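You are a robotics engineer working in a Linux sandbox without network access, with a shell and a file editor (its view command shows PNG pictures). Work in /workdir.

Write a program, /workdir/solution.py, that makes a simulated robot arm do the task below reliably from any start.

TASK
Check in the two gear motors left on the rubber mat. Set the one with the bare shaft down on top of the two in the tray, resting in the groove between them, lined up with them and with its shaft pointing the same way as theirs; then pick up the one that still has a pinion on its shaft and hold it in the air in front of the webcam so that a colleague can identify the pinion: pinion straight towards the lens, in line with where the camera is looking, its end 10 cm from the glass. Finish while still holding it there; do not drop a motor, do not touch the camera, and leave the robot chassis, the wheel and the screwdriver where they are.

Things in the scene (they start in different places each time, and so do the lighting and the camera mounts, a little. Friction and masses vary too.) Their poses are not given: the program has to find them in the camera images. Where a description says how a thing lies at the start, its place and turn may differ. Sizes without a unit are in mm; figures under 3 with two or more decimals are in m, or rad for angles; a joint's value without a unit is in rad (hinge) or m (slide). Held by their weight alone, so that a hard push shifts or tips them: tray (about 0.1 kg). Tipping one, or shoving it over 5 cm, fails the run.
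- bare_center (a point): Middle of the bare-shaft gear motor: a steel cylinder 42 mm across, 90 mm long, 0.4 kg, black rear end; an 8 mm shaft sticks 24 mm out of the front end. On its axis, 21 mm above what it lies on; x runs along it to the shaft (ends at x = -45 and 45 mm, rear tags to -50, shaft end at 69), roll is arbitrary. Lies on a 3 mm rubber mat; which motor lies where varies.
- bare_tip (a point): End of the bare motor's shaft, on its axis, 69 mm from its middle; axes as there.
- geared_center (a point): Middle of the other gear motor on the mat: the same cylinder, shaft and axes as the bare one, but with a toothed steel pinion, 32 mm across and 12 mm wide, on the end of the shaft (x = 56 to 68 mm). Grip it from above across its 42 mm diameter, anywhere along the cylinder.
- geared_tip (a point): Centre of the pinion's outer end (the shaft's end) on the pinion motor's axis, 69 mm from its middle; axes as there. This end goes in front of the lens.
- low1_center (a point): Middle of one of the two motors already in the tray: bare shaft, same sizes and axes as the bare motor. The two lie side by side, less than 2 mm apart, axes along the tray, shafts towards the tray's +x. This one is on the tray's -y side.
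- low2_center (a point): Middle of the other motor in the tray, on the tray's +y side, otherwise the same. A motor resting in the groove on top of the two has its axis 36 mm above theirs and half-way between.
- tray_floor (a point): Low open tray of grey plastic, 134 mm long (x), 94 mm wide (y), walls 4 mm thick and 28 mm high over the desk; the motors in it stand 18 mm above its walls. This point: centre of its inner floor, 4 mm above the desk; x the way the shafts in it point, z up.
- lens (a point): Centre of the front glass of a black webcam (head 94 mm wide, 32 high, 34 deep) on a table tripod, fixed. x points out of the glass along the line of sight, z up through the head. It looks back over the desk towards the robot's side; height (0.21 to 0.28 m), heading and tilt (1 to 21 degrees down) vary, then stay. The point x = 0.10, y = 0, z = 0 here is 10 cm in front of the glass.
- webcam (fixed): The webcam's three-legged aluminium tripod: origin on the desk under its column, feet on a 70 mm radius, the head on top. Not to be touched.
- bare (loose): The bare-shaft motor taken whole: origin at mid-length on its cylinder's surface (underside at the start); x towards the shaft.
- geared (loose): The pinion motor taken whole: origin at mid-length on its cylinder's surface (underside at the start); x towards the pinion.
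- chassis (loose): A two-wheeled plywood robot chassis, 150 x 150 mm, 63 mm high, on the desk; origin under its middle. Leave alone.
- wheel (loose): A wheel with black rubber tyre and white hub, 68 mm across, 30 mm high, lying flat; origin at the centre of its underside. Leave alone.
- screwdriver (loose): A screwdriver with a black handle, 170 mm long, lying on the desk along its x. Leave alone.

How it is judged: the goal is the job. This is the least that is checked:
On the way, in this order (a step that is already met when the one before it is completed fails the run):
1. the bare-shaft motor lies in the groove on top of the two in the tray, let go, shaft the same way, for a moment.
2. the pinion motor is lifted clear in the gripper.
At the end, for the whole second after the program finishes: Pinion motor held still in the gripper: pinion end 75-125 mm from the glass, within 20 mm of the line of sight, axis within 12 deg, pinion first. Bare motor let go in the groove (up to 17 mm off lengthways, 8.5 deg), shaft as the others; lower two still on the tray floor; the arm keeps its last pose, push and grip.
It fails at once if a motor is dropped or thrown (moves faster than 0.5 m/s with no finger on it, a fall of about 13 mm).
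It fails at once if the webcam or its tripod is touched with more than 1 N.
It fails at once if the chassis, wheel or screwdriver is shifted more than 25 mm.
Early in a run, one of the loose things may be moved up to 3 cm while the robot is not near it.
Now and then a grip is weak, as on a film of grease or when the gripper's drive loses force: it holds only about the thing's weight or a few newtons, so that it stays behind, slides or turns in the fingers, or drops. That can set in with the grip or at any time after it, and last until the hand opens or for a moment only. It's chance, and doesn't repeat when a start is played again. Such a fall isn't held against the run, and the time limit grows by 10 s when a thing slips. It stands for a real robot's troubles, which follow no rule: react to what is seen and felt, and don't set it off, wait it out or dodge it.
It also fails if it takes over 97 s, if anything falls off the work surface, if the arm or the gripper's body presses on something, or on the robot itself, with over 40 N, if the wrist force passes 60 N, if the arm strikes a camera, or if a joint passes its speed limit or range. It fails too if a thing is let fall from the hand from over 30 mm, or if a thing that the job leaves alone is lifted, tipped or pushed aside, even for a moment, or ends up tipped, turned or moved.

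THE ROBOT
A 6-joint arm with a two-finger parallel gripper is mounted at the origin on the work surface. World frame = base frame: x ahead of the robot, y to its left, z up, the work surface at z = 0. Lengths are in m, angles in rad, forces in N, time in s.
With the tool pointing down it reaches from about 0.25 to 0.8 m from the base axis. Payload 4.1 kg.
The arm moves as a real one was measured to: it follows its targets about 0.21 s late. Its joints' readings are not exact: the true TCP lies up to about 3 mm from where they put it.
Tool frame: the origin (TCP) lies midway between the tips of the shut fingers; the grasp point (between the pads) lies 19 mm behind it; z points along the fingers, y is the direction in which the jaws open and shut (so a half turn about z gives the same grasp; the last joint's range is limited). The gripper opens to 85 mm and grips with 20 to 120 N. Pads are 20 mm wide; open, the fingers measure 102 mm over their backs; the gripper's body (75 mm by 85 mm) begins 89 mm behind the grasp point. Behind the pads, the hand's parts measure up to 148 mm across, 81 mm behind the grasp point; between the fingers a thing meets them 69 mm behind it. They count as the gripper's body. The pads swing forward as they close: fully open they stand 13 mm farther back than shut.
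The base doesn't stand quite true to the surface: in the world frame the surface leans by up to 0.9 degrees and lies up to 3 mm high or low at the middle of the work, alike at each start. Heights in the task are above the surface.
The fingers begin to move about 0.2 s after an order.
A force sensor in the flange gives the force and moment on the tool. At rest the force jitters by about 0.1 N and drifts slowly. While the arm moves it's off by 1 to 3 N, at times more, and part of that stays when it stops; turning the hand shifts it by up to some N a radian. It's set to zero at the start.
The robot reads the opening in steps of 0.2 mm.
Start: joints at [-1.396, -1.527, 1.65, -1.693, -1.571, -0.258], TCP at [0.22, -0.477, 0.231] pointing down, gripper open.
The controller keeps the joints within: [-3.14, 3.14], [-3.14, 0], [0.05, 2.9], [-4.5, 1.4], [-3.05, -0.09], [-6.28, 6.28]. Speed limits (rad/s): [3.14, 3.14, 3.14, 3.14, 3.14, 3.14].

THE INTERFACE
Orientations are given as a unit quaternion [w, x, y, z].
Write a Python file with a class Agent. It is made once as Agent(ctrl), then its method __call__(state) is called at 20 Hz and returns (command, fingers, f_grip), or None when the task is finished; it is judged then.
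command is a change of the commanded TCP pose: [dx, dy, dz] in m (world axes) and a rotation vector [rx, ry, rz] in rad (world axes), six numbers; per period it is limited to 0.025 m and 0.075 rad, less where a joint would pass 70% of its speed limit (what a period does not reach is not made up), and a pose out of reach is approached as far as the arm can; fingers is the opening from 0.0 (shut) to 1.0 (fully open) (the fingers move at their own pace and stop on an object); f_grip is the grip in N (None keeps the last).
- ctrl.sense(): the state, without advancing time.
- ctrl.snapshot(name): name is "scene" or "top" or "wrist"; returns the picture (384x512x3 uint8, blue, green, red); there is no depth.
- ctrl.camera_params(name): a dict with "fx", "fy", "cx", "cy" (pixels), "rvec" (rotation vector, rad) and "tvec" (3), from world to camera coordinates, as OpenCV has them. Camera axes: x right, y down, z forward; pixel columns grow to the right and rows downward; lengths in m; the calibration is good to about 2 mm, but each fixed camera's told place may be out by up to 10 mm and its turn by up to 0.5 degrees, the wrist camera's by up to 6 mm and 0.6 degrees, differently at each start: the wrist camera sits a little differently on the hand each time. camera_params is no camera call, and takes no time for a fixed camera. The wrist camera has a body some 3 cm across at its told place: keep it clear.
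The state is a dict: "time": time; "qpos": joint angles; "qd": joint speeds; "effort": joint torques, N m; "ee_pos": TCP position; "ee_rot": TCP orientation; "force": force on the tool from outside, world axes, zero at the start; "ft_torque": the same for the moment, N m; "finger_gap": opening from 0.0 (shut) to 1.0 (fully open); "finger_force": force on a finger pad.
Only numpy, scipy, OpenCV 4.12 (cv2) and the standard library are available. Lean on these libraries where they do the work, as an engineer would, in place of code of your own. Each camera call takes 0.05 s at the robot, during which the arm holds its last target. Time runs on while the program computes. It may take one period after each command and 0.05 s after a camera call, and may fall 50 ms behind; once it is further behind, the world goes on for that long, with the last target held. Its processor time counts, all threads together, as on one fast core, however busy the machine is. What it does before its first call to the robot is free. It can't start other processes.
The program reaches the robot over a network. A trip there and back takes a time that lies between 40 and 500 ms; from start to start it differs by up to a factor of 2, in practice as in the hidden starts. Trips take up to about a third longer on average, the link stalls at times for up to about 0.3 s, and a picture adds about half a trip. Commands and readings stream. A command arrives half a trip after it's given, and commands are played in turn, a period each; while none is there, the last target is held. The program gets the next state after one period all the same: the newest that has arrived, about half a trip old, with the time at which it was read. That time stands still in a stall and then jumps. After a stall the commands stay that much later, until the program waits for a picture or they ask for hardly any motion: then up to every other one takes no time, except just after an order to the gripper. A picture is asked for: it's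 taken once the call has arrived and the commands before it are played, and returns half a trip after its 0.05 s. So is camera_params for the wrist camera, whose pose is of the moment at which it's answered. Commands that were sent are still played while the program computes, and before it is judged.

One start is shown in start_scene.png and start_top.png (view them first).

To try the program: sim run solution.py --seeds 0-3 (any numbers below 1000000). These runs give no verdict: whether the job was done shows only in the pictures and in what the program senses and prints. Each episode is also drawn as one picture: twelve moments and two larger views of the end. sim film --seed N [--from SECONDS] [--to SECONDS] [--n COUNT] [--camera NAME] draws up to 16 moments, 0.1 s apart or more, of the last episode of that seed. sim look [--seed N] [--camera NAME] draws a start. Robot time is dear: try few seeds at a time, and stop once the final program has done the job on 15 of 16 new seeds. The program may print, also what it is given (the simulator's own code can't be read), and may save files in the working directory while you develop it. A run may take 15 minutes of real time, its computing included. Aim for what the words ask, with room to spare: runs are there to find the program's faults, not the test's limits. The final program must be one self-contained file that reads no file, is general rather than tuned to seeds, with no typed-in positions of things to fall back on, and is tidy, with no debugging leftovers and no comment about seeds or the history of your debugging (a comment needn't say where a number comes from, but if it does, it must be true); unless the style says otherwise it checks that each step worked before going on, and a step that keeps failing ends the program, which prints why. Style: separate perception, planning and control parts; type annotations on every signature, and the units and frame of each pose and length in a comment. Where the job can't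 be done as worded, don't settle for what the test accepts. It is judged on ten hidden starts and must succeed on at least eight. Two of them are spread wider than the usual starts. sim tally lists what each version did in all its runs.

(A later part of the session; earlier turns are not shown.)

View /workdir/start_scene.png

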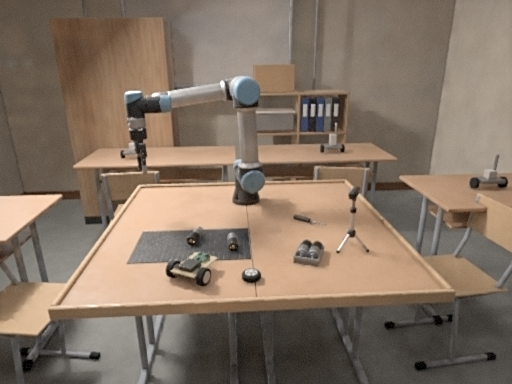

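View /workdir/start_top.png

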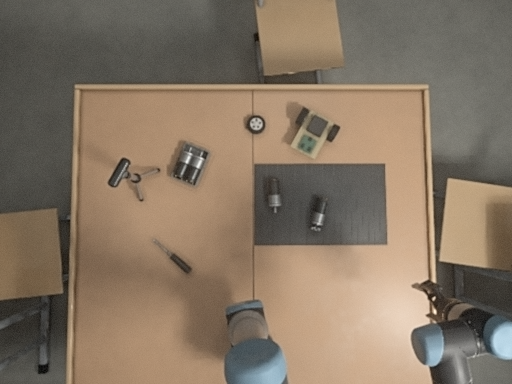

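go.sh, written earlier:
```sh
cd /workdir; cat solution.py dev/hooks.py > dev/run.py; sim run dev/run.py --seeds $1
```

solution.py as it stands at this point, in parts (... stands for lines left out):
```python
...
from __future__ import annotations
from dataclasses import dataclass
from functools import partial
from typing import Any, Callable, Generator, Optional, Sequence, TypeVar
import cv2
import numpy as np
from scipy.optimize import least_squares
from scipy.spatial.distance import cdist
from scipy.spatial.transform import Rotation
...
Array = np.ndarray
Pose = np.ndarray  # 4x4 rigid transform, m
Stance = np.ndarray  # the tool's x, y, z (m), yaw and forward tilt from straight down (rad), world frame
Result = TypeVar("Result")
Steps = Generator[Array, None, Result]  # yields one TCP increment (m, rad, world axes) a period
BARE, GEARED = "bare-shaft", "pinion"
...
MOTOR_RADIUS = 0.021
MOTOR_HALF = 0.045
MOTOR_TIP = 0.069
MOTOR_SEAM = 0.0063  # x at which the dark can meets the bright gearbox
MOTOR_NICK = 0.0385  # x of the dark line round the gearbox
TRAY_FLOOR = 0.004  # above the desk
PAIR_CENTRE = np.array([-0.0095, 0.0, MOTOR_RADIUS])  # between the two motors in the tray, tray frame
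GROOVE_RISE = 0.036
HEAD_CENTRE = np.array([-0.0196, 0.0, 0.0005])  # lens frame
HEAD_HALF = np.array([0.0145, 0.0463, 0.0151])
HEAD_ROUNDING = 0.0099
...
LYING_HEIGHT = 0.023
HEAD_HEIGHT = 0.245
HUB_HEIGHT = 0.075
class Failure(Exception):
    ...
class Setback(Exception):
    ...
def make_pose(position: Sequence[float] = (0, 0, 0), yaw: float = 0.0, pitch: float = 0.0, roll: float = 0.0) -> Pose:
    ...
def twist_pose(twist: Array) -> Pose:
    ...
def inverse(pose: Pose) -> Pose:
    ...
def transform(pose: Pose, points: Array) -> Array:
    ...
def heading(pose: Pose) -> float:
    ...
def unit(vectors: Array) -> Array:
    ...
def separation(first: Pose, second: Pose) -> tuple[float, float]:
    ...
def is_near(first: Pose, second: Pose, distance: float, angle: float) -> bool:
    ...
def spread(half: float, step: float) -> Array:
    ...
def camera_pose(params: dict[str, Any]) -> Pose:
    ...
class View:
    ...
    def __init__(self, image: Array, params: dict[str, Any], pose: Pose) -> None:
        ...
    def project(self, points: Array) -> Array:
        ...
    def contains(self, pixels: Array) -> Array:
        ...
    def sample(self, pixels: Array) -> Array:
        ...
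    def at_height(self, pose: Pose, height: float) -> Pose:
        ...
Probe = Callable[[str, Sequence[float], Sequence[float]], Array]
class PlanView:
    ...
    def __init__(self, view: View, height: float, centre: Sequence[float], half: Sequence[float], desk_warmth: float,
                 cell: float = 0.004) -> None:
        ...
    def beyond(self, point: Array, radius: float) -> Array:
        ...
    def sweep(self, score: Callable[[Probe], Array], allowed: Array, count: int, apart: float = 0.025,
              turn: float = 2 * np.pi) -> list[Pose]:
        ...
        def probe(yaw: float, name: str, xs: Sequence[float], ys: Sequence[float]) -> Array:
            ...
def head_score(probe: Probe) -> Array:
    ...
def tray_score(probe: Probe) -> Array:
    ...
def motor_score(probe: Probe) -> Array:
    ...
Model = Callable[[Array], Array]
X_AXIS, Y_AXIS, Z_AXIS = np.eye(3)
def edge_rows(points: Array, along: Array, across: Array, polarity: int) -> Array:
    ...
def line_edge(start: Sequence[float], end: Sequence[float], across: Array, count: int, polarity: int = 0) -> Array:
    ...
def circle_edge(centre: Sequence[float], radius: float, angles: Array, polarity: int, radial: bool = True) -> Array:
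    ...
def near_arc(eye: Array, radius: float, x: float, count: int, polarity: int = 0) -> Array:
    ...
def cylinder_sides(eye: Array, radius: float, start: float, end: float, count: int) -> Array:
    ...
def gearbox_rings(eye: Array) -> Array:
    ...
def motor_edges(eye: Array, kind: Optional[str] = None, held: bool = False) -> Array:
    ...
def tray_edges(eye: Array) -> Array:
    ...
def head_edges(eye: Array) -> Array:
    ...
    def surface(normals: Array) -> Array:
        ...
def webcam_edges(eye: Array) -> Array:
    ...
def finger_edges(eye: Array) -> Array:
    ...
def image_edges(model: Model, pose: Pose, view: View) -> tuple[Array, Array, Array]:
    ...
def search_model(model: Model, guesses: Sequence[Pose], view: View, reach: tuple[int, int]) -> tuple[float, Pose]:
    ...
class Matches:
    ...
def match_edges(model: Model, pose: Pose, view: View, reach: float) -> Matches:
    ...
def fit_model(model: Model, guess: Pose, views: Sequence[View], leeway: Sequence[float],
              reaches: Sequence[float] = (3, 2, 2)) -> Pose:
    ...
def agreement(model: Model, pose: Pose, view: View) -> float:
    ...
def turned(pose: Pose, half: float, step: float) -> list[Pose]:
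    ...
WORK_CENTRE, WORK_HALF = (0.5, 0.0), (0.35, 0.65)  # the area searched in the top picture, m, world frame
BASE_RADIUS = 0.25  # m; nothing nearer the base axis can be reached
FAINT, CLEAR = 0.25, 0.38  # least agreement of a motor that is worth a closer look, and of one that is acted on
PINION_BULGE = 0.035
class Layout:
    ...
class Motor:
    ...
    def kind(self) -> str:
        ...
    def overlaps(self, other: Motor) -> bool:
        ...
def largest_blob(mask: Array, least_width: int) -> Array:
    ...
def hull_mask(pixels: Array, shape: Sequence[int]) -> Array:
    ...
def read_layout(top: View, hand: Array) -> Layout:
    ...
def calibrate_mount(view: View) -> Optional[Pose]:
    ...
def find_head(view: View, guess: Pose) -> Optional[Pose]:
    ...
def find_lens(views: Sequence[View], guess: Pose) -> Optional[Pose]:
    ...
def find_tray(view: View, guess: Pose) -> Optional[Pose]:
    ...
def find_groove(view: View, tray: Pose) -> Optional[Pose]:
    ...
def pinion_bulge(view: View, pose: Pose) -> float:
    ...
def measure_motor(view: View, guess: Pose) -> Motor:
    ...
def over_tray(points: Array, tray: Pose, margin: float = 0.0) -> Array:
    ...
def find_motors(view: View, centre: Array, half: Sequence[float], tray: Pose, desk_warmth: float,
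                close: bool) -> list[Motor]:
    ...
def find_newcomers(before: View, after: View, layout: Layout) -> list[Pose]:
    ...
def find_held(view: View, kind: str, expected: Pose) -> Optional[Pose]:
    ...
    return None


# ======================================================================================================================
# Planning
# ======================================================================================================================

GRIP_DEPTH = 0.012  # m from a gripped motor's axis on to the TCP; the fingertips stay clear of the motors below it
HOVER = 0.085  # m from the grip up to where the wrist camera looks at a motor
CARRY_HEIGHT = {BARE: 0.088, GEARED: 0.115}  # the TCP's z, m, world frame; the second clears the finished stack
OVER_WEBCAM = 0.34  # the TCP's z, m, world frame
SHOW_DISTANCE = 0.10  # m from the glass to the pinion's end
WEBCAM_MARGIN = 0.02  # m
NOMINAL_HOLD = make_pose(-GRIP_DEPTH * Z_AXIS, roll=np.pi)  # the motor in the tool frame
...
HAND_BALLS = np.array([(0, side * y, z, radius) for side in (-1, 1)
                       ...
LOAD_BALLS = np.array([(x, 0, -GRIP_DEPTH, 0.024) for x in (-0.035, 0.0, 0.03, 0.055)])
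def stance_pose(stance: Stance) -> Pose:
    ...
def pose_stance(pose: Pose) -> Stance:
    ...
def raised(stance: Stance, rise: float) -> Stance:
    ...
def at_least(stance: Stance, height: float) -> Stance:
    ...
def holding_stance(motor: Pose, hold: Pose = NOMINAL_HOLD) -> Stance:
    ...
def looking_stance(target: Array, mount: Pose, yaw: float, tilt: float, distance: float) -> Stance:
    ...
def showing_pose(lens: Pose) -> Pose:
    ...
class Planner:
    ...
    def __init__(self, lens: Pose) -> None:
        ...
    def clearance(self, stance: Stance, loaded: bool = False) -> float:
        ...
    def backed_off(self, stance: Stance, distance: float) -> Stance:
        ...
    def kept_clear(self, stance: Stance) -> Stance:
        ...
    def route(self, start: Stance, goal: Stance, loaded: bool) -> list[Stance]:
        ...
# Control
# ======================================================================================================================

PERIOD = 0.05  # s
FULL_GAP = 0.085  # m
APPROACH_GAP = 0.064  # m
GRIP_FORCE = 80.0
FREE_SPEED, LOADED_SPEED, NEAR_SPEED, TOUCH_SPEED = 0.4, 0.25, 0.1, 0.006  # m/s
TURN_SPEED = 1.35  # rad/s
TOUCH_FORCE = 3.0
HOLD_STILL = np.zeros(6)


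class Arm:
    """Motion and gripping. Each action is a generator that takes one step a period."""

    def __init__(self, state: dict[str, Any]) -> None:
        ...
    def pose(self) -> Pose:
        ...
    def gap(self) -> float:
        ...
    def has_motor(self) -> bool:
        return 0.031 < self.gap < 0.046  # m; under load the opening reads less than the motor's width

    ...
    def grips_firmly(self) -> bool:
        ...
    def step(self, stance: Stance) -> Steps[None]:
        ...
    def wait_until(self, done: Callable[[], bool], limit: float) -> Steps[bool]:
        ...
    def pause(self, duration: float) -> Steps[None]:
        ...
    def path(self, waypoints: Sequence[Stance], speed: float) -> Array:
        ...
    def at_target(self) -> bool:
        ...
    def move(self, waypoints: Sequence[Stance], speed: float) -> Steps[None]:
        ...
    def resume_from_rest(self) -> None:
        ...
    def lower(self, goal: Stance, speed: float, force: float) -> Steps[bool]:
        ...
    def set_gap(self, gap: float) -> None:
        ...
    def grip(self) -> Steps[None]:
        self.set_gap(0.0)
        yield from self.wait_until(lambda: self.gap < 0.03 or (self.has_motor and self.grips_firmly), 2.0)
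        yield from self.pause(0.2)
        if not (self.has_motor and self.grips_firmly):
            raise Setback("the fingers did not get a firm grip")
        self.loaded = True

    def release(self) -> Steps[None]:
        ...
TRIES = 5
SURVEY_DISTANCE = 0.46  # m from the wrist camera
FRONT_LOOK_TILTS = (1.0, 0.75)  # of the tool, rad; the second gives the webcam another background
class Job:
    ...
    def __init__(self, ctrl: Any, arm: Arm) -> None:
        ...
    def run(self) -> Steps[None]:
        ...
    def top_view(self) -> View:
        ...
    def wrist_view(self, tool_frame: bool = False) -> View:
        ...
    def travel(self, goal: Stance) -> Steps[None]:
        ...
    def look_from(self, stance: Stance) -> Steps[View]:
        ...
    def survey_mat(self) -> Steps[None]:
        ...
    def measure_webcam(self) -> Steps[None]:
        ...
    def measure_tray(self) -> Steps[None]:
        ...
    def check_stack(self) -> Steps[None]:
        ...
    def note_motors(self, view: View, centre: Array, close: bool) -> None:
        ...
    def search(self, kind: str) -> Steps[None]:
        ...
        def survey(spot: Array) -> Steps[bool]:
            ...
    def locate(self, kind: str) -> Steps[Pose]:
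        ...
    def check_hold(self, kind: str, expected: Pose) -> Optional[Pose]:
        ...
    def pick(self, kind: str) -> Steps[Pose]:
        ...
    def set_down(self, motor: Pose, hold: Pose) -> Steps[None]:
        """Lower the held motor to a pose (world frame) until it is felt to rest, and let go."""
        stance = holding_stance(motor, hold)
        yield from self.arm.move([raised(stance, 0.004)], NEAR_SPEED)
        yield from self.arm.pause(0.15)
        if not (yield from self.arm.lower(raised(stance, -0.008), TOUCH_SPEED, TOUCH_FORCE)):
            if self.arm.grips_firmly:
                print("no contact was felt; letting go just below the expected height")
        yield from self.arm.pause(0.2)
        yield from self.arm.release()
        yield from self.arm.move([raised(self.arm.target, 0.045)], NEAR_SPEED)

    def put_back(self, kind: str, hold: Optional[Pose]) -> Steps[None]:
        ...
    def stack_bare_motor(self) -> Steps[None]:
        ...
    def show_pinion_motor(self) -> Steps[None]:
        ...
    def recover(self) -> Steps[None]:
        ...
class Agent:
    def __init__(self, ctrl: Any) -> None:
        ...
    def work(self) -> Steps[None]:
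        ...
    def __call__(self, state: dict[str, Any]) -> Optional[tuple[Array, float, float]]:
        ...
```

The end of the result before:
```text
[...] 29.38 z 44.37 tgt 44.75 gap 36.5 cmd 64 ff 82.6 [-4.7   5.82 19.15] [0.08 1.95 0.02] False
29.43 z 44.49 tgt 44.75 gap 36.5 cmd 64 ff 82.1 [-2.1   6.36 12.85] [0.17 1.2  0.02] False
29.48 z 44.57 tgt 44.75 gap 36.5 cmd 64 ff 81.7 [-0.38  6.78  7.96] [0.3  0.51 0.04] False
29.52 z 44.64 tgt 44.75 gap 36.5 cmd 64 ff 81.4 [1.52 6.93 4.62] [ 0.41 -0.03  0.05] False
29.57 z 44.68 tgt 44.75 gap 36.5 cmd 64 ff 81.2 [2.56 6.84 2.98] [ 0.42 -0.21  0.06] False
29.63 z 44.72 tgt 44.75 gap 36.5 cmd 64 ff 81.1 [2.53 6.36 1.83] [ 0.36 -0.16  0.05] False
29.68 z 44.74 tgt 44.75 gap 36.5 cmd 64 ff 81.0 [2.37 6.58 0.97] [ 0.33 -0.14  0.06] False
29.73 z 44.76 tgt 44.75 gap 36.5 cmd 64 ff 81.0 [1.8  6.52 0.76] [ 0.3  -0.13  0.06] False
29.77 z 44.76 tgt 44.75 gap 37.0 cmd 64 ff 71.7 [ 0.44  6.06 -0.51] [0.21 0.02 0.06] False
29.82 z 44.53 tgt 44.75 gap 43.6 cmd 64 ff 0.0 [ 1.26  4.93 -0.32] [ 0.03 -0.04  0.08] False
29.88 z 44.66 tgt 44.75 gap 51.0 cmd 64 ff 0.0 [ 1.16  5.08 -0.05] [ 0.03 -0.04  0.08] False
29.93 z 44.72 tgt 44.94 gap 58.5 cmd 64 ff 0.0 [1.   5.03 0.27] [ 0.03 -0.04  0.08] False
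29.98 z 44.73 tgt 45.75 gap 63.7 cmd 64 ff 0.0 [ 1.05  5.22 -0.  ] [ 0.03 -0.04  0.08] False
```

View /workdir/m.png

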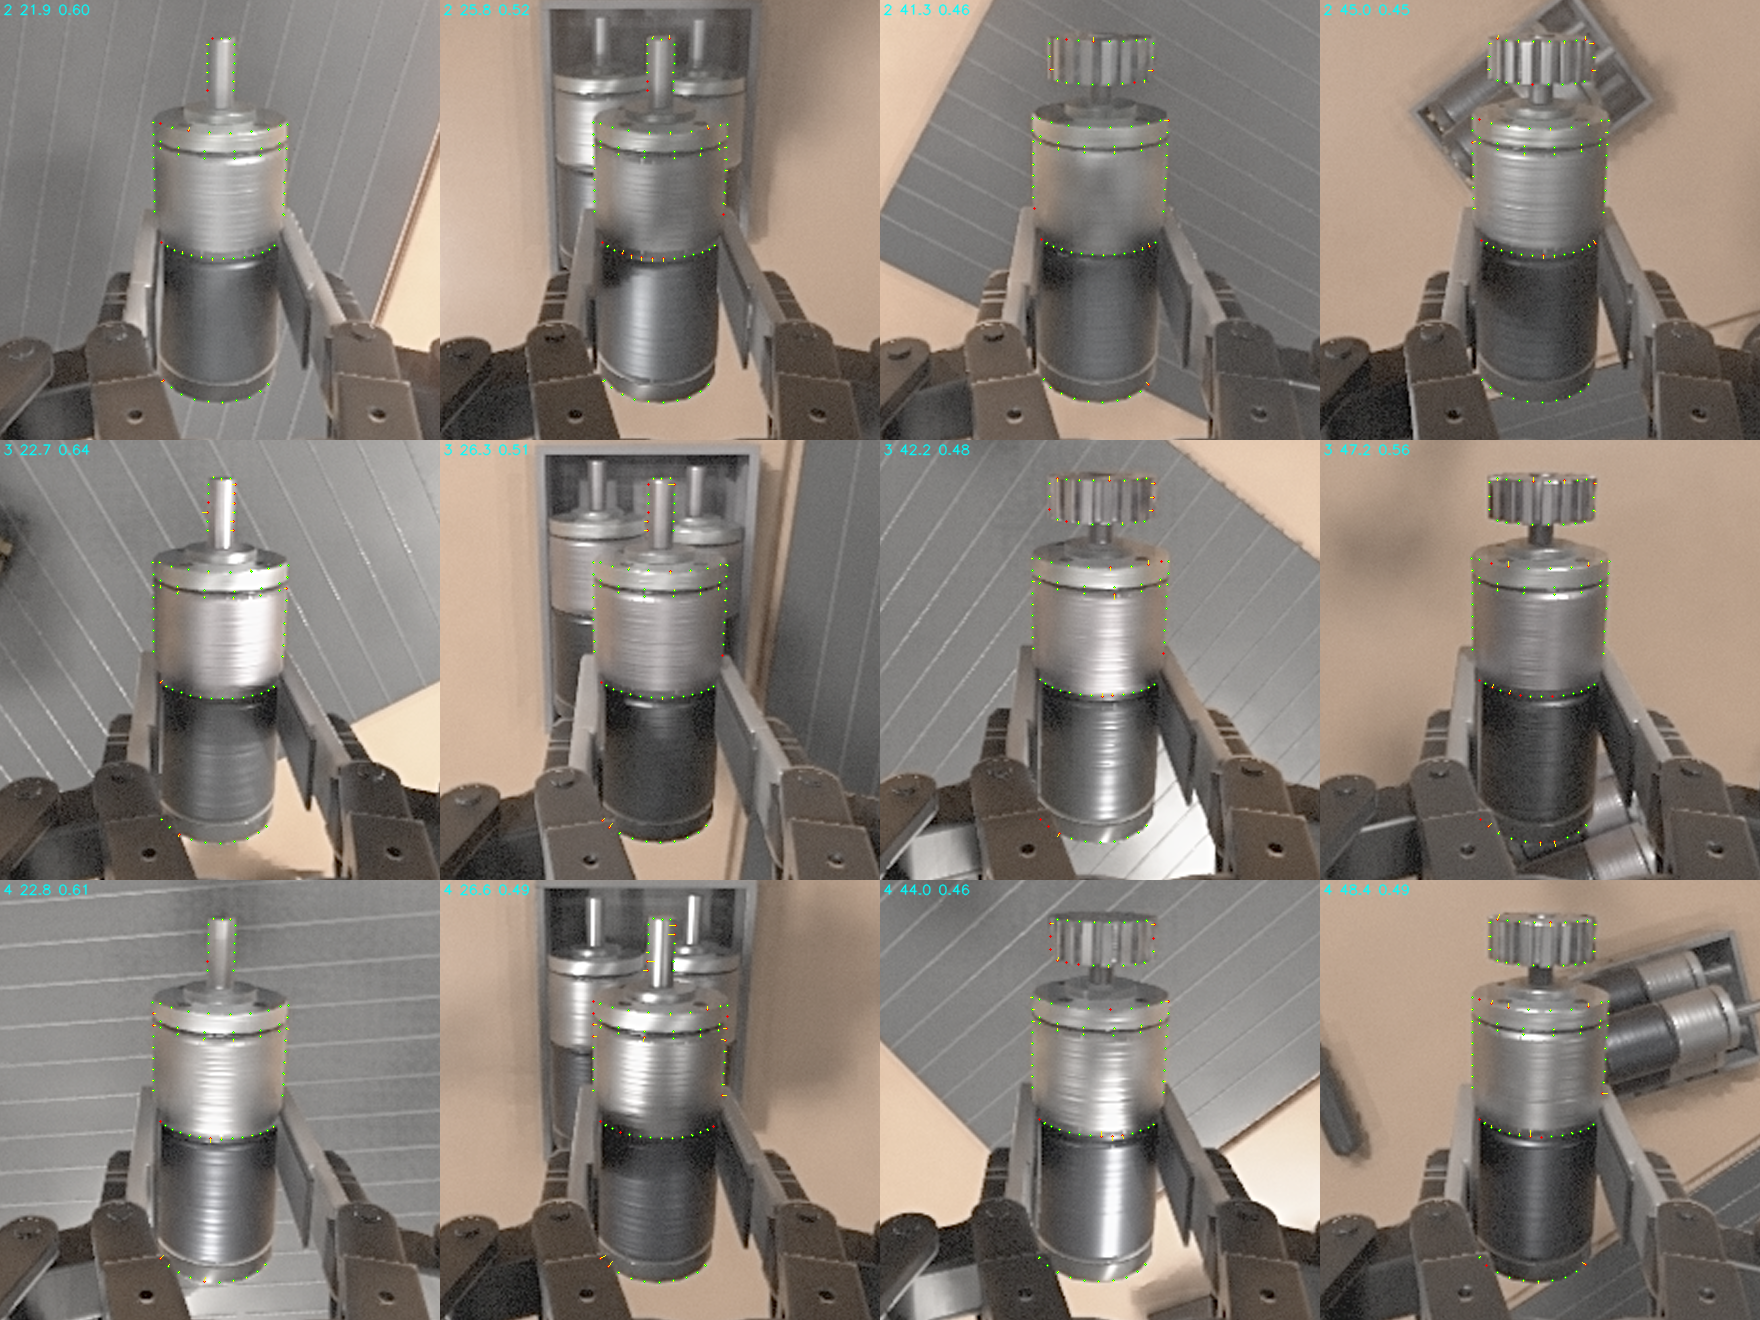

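```bash
cd /workdir; python3 - <<'E'
s=open('solution.py').read()
def R(a,b):
    global s
    assert s.count(a)==1,a
    s=s.replace(a,b)
R("GRIP_DEPTH = 0.012","GRIP_DEPTH = 0.014")
R("0.4, 0.25, 0.1, 0.006","0.4, 0.25, 0.1, 0.004")
R("TOUCH_FORCE = 3.0","TOUCH_FORCE = 2.5")
R("raised(stance, 0.004)], NEAR","raised(stance, 0.003)], NEAR")
R("0.031 < self.gap","0.028 < self.gap")
R("self.gap < 0.03 or","self.gap < 0.025 or")
open('solution.py','w').write(s)
E
for s in 11 18-20; do bash dev/go.sh $s; done
```

```text
seed 11: ran (49.47 s, 1.19 s of it while the program computed)
  peaks (forces smoothed over 0.04 s; joint_speed as a share of its limit): {'wrist_N': 12.64, 'joint_speed': 0.57}
  printed:
    0.0 read_layout [631.2 308.4 240.8][-120.   11.]
    0.0 calibrate_mount [  85.9  -17.7 -191.3][89.8 -0. ]
    3.4 find_motors [ 578.5 -312.1   21.8][-60.5   0. ] a=0.56 b=0.404 | [ 564.1 -207.3   21.1][-156.3    0. ] a=0.48 b=0.000
    6.7 find_head [639.6 309.  240.3][-124.6   11. ]
    9.0 find_lens [638.  309.  243.9][-125.     3.4]
    11.8 find_tray [405.9 208.3   3.1][-21.6   0. ]
    11.8 find_groove [397.6 211.6  60.1][-21.6   0. ]
    16.6 find_motors [ 564.5 -204.8   21.3][-156.6    0. ] a=0.55 b=0.009
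    19.9 lower goal 7.3 at 7.3 touched False
    22.5 find_held [  0.5  -0.  -13.4][-0.1  1.5]
    27.4 find_held [  0.6  -0.3 -14. ][-0.1  2. ]
    30.6 lower goal 38.2 at 46.8 touched True
    33.9 measure_motor [396.8 212.7  58.7][-22.3   0. ] a=0.62 b=0.141
    36.9 find_motors [ 578.2 -311.1   20.5][-59.9   0. ] a=0.66 b=0.679
    40.6 lower goal 6.5 at 6.5 touched False
    43.5 find_held [  0.1  -0.  -13.6][-0.   0.4]
    47.5 find_held [  0.1  -0.1 -13.7][-0.   0.3]
    Done: the bare-shaft motor is stacked and the pinion is held in front of the webcam.
    log 5
seed 11 drawn, picture: /workdir/pics/film_13_11.png
1 run
seed 18: ran (49.06 s, 1.05 s of it while the program computed)
  peaks (forces smoothed over 0.04 s; joint_speed as a share of its limit): {'wrist_N': 12.11, 'joint_speed': 0.5}
  printed:
    0.0 read_layout [674.5 363.2 240.8][-110.   11.]
    0.0 calibrate_mount [  85.   -16.6 -186. ][89.9 -0. ]
    3.6 find_motors [ 494.6 -404.9   22.2][163.1   0. ] a=0.50 b=0.206 | [ 575.1 -185.8   20.3][-137.4    0. ] a=0.46 b=0.000
    7.1 find_head [676.2 366.3 218.8][-107.6   11. ]
    9.3 find_lens [675.  366.  220.2][-108.     5.8]
    12.1 find_tray [462.1 238.7   3.3][-19.4   0. ]
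    12.1 find_groove [454.3 241.5  60.3][-19.4   0. ]
    15.8 find_motors [ 574.7 -185.3   19.5][-137.2    0. ] a=0.62 b=0.000
    19.3 lower goal 5.5 at 5.5 touched False
    21.9 find_held [ -0.    0.1 -14.2][0.  0.9]
    25.6 find_held [  0.9  -0.1 -15.3][0.1 2. ]
    29.2 lower goal 37.0 at 43.9 touched True
    32.4 measure_motor [453.7 241.9  58. ][-19.2   0. ] a=0.61 b=0.008
    36.7 find_motors [ 494.1 -403.5   20.8][161.8   0. ] a=0.56 b=0.183
    40.0 lower goal 6.8 at 6.8 touched False
    42.9 find_held [  0.6   0.  -15.2][0.1 0.9]
    47.1 find_held [  0.6  -0.1 -15.4][0.1 1.2]
    Done: the bare-shaft motor is stacked and the pinion is held in front of the webcam.
    log 8
seed 19: ran (46.07 s, 0.96 s of it while the program computed)
  peaks (forces smoothed over 0.04 s; joint_speed as a share of its limit): {'wrist_N': 15.26, 'joint_speed': 0.47}
  printed:
    0.0 read_layout [610.1 391.3 240.8][-110.   11.]
    0.0 calibrate_mount [  82.7  -12.6 -190.2][89.8 -0. ]
    3.4 find_motors [ 460.3 -347.6   22. ][-40.9   0. ] a=0.50 b=0.097 | [ 525.7 -137.    22.6][5.8 0. ] a=0.42 b=0.012
    6.9 find_head [611.3 384.3 239.9][-112.1   11. ]
    9.2 find_lens [610.5 384.5 240.1][-112.3    8.8]
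    12.1 find_tray [584.1 256.1   2.2][-20.5   0. ]
    12.1 find_groove [574.3 259.8  59.2][-20.5   0. ]
    14.8 find_motors [ 524.8 -147.4   21.1][9. 0.] a=0.61 b=0.009
    18.1 lower goal 7.1 at 7.1 touched False
    20.7 find_held [  0.4  -0.1 -14. ][0.1 1.1]
    23.9 find_held [  0.2  -0.1 -14.2][0.  0.7]
    27.4 lower goal 37.0 at 44.2 touched True
    30.6 measure_motor [574.9 260.7  57.3][-21.2   0. ] a=0.64 b=0.068
    33.7 find_motors [ 459.4 -346.8   22.5][-41.   0.] a=0.61 b=0.104
    37.1 lower goal 8.5 at 8.5 touched False
    39.9 find_held [  0.1   0.  -12.1][0.  0.4]
    44.1 find_held [ -0.2  -0.  -11.5][ 0.  -0.1]
    Done: the bare-shaft motor is stacked and the pinion is held in front of the webcam.
    log 7
seed 20: ran (49.06 s, 1.63 s of it while the program computed)
  peaks (forces smoothed over 0.04 s; joint_speed as a share of its limit): {'wrist_N': 17.78, 'joint_speed': 0.65}
  printed:
    0.0 read_layout [521.6 483.6 240.8][-110.   11.]
    0.0 calibrate_mount [  81.2  -15.9 -187.4][90.1  0. ]
    3.3 find_motors [426.  -75.8  22.1][-95.2   0. ] a=0.49 b=0.352 | [ 468.2 -321.4   23. ][-170.9    0. ] a=0.44 b=0.006
    7.0 find_head [519.6 492.7 242.7][-114.1   11. ]
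    9.4 find_lens [518.9 492.5 244.7][-114.5    7.8]
    12.2 find_tray [479.6  76.2   3. ][1. 0.]
    12.2 find_groove [471.1  76.1  60. ][1. 0.]
    16.3 find_motors [ 451.4 -337.8   21.8][-171.2    0. ] a=0.61 b=0.000
    17.8 find_motors [ 451.6 -337.6   21.2][-171.7    0. ] a=0.59 b=0.000
    21.1 lower goal 7.2 at 7.2 touched False
    23.6 find_held [  0.9  -0.4 -14.5][-0.   1.3]
    27.9 find_held [  1.1  -0.3 -15.2][0.  1.3]
    31.4 lower goal 36.9 at 44.0 touched True
    34.5 measure_motor [470.4  76.2  59. ][1.8 0. ] a=0.65 b=0.058
    37.1 find_motors [428.8 -76.1  21.3][-94.9   0. ] a=0.64 b=0.254
    40.4 lower goal 7.3 at 7.3 touched False
    43.2 find_held [  0.1  -0.2 -14.1][-0. -0.]
    47.2 find_held [  0.2  -0.3 -14. ][0.  0.4]
    Done: the bare-shaft motor is stacked and the pinion is held in front of the webcam.
    log 6
seed 18 drawn, picture: /workdir/pics/film_16_18.png
seed 19 drawn, picture: /workdir/pics/film_16_19.png
seed 20 drawn, picture: /workdir/pics/film_16_20.png
3 run
```

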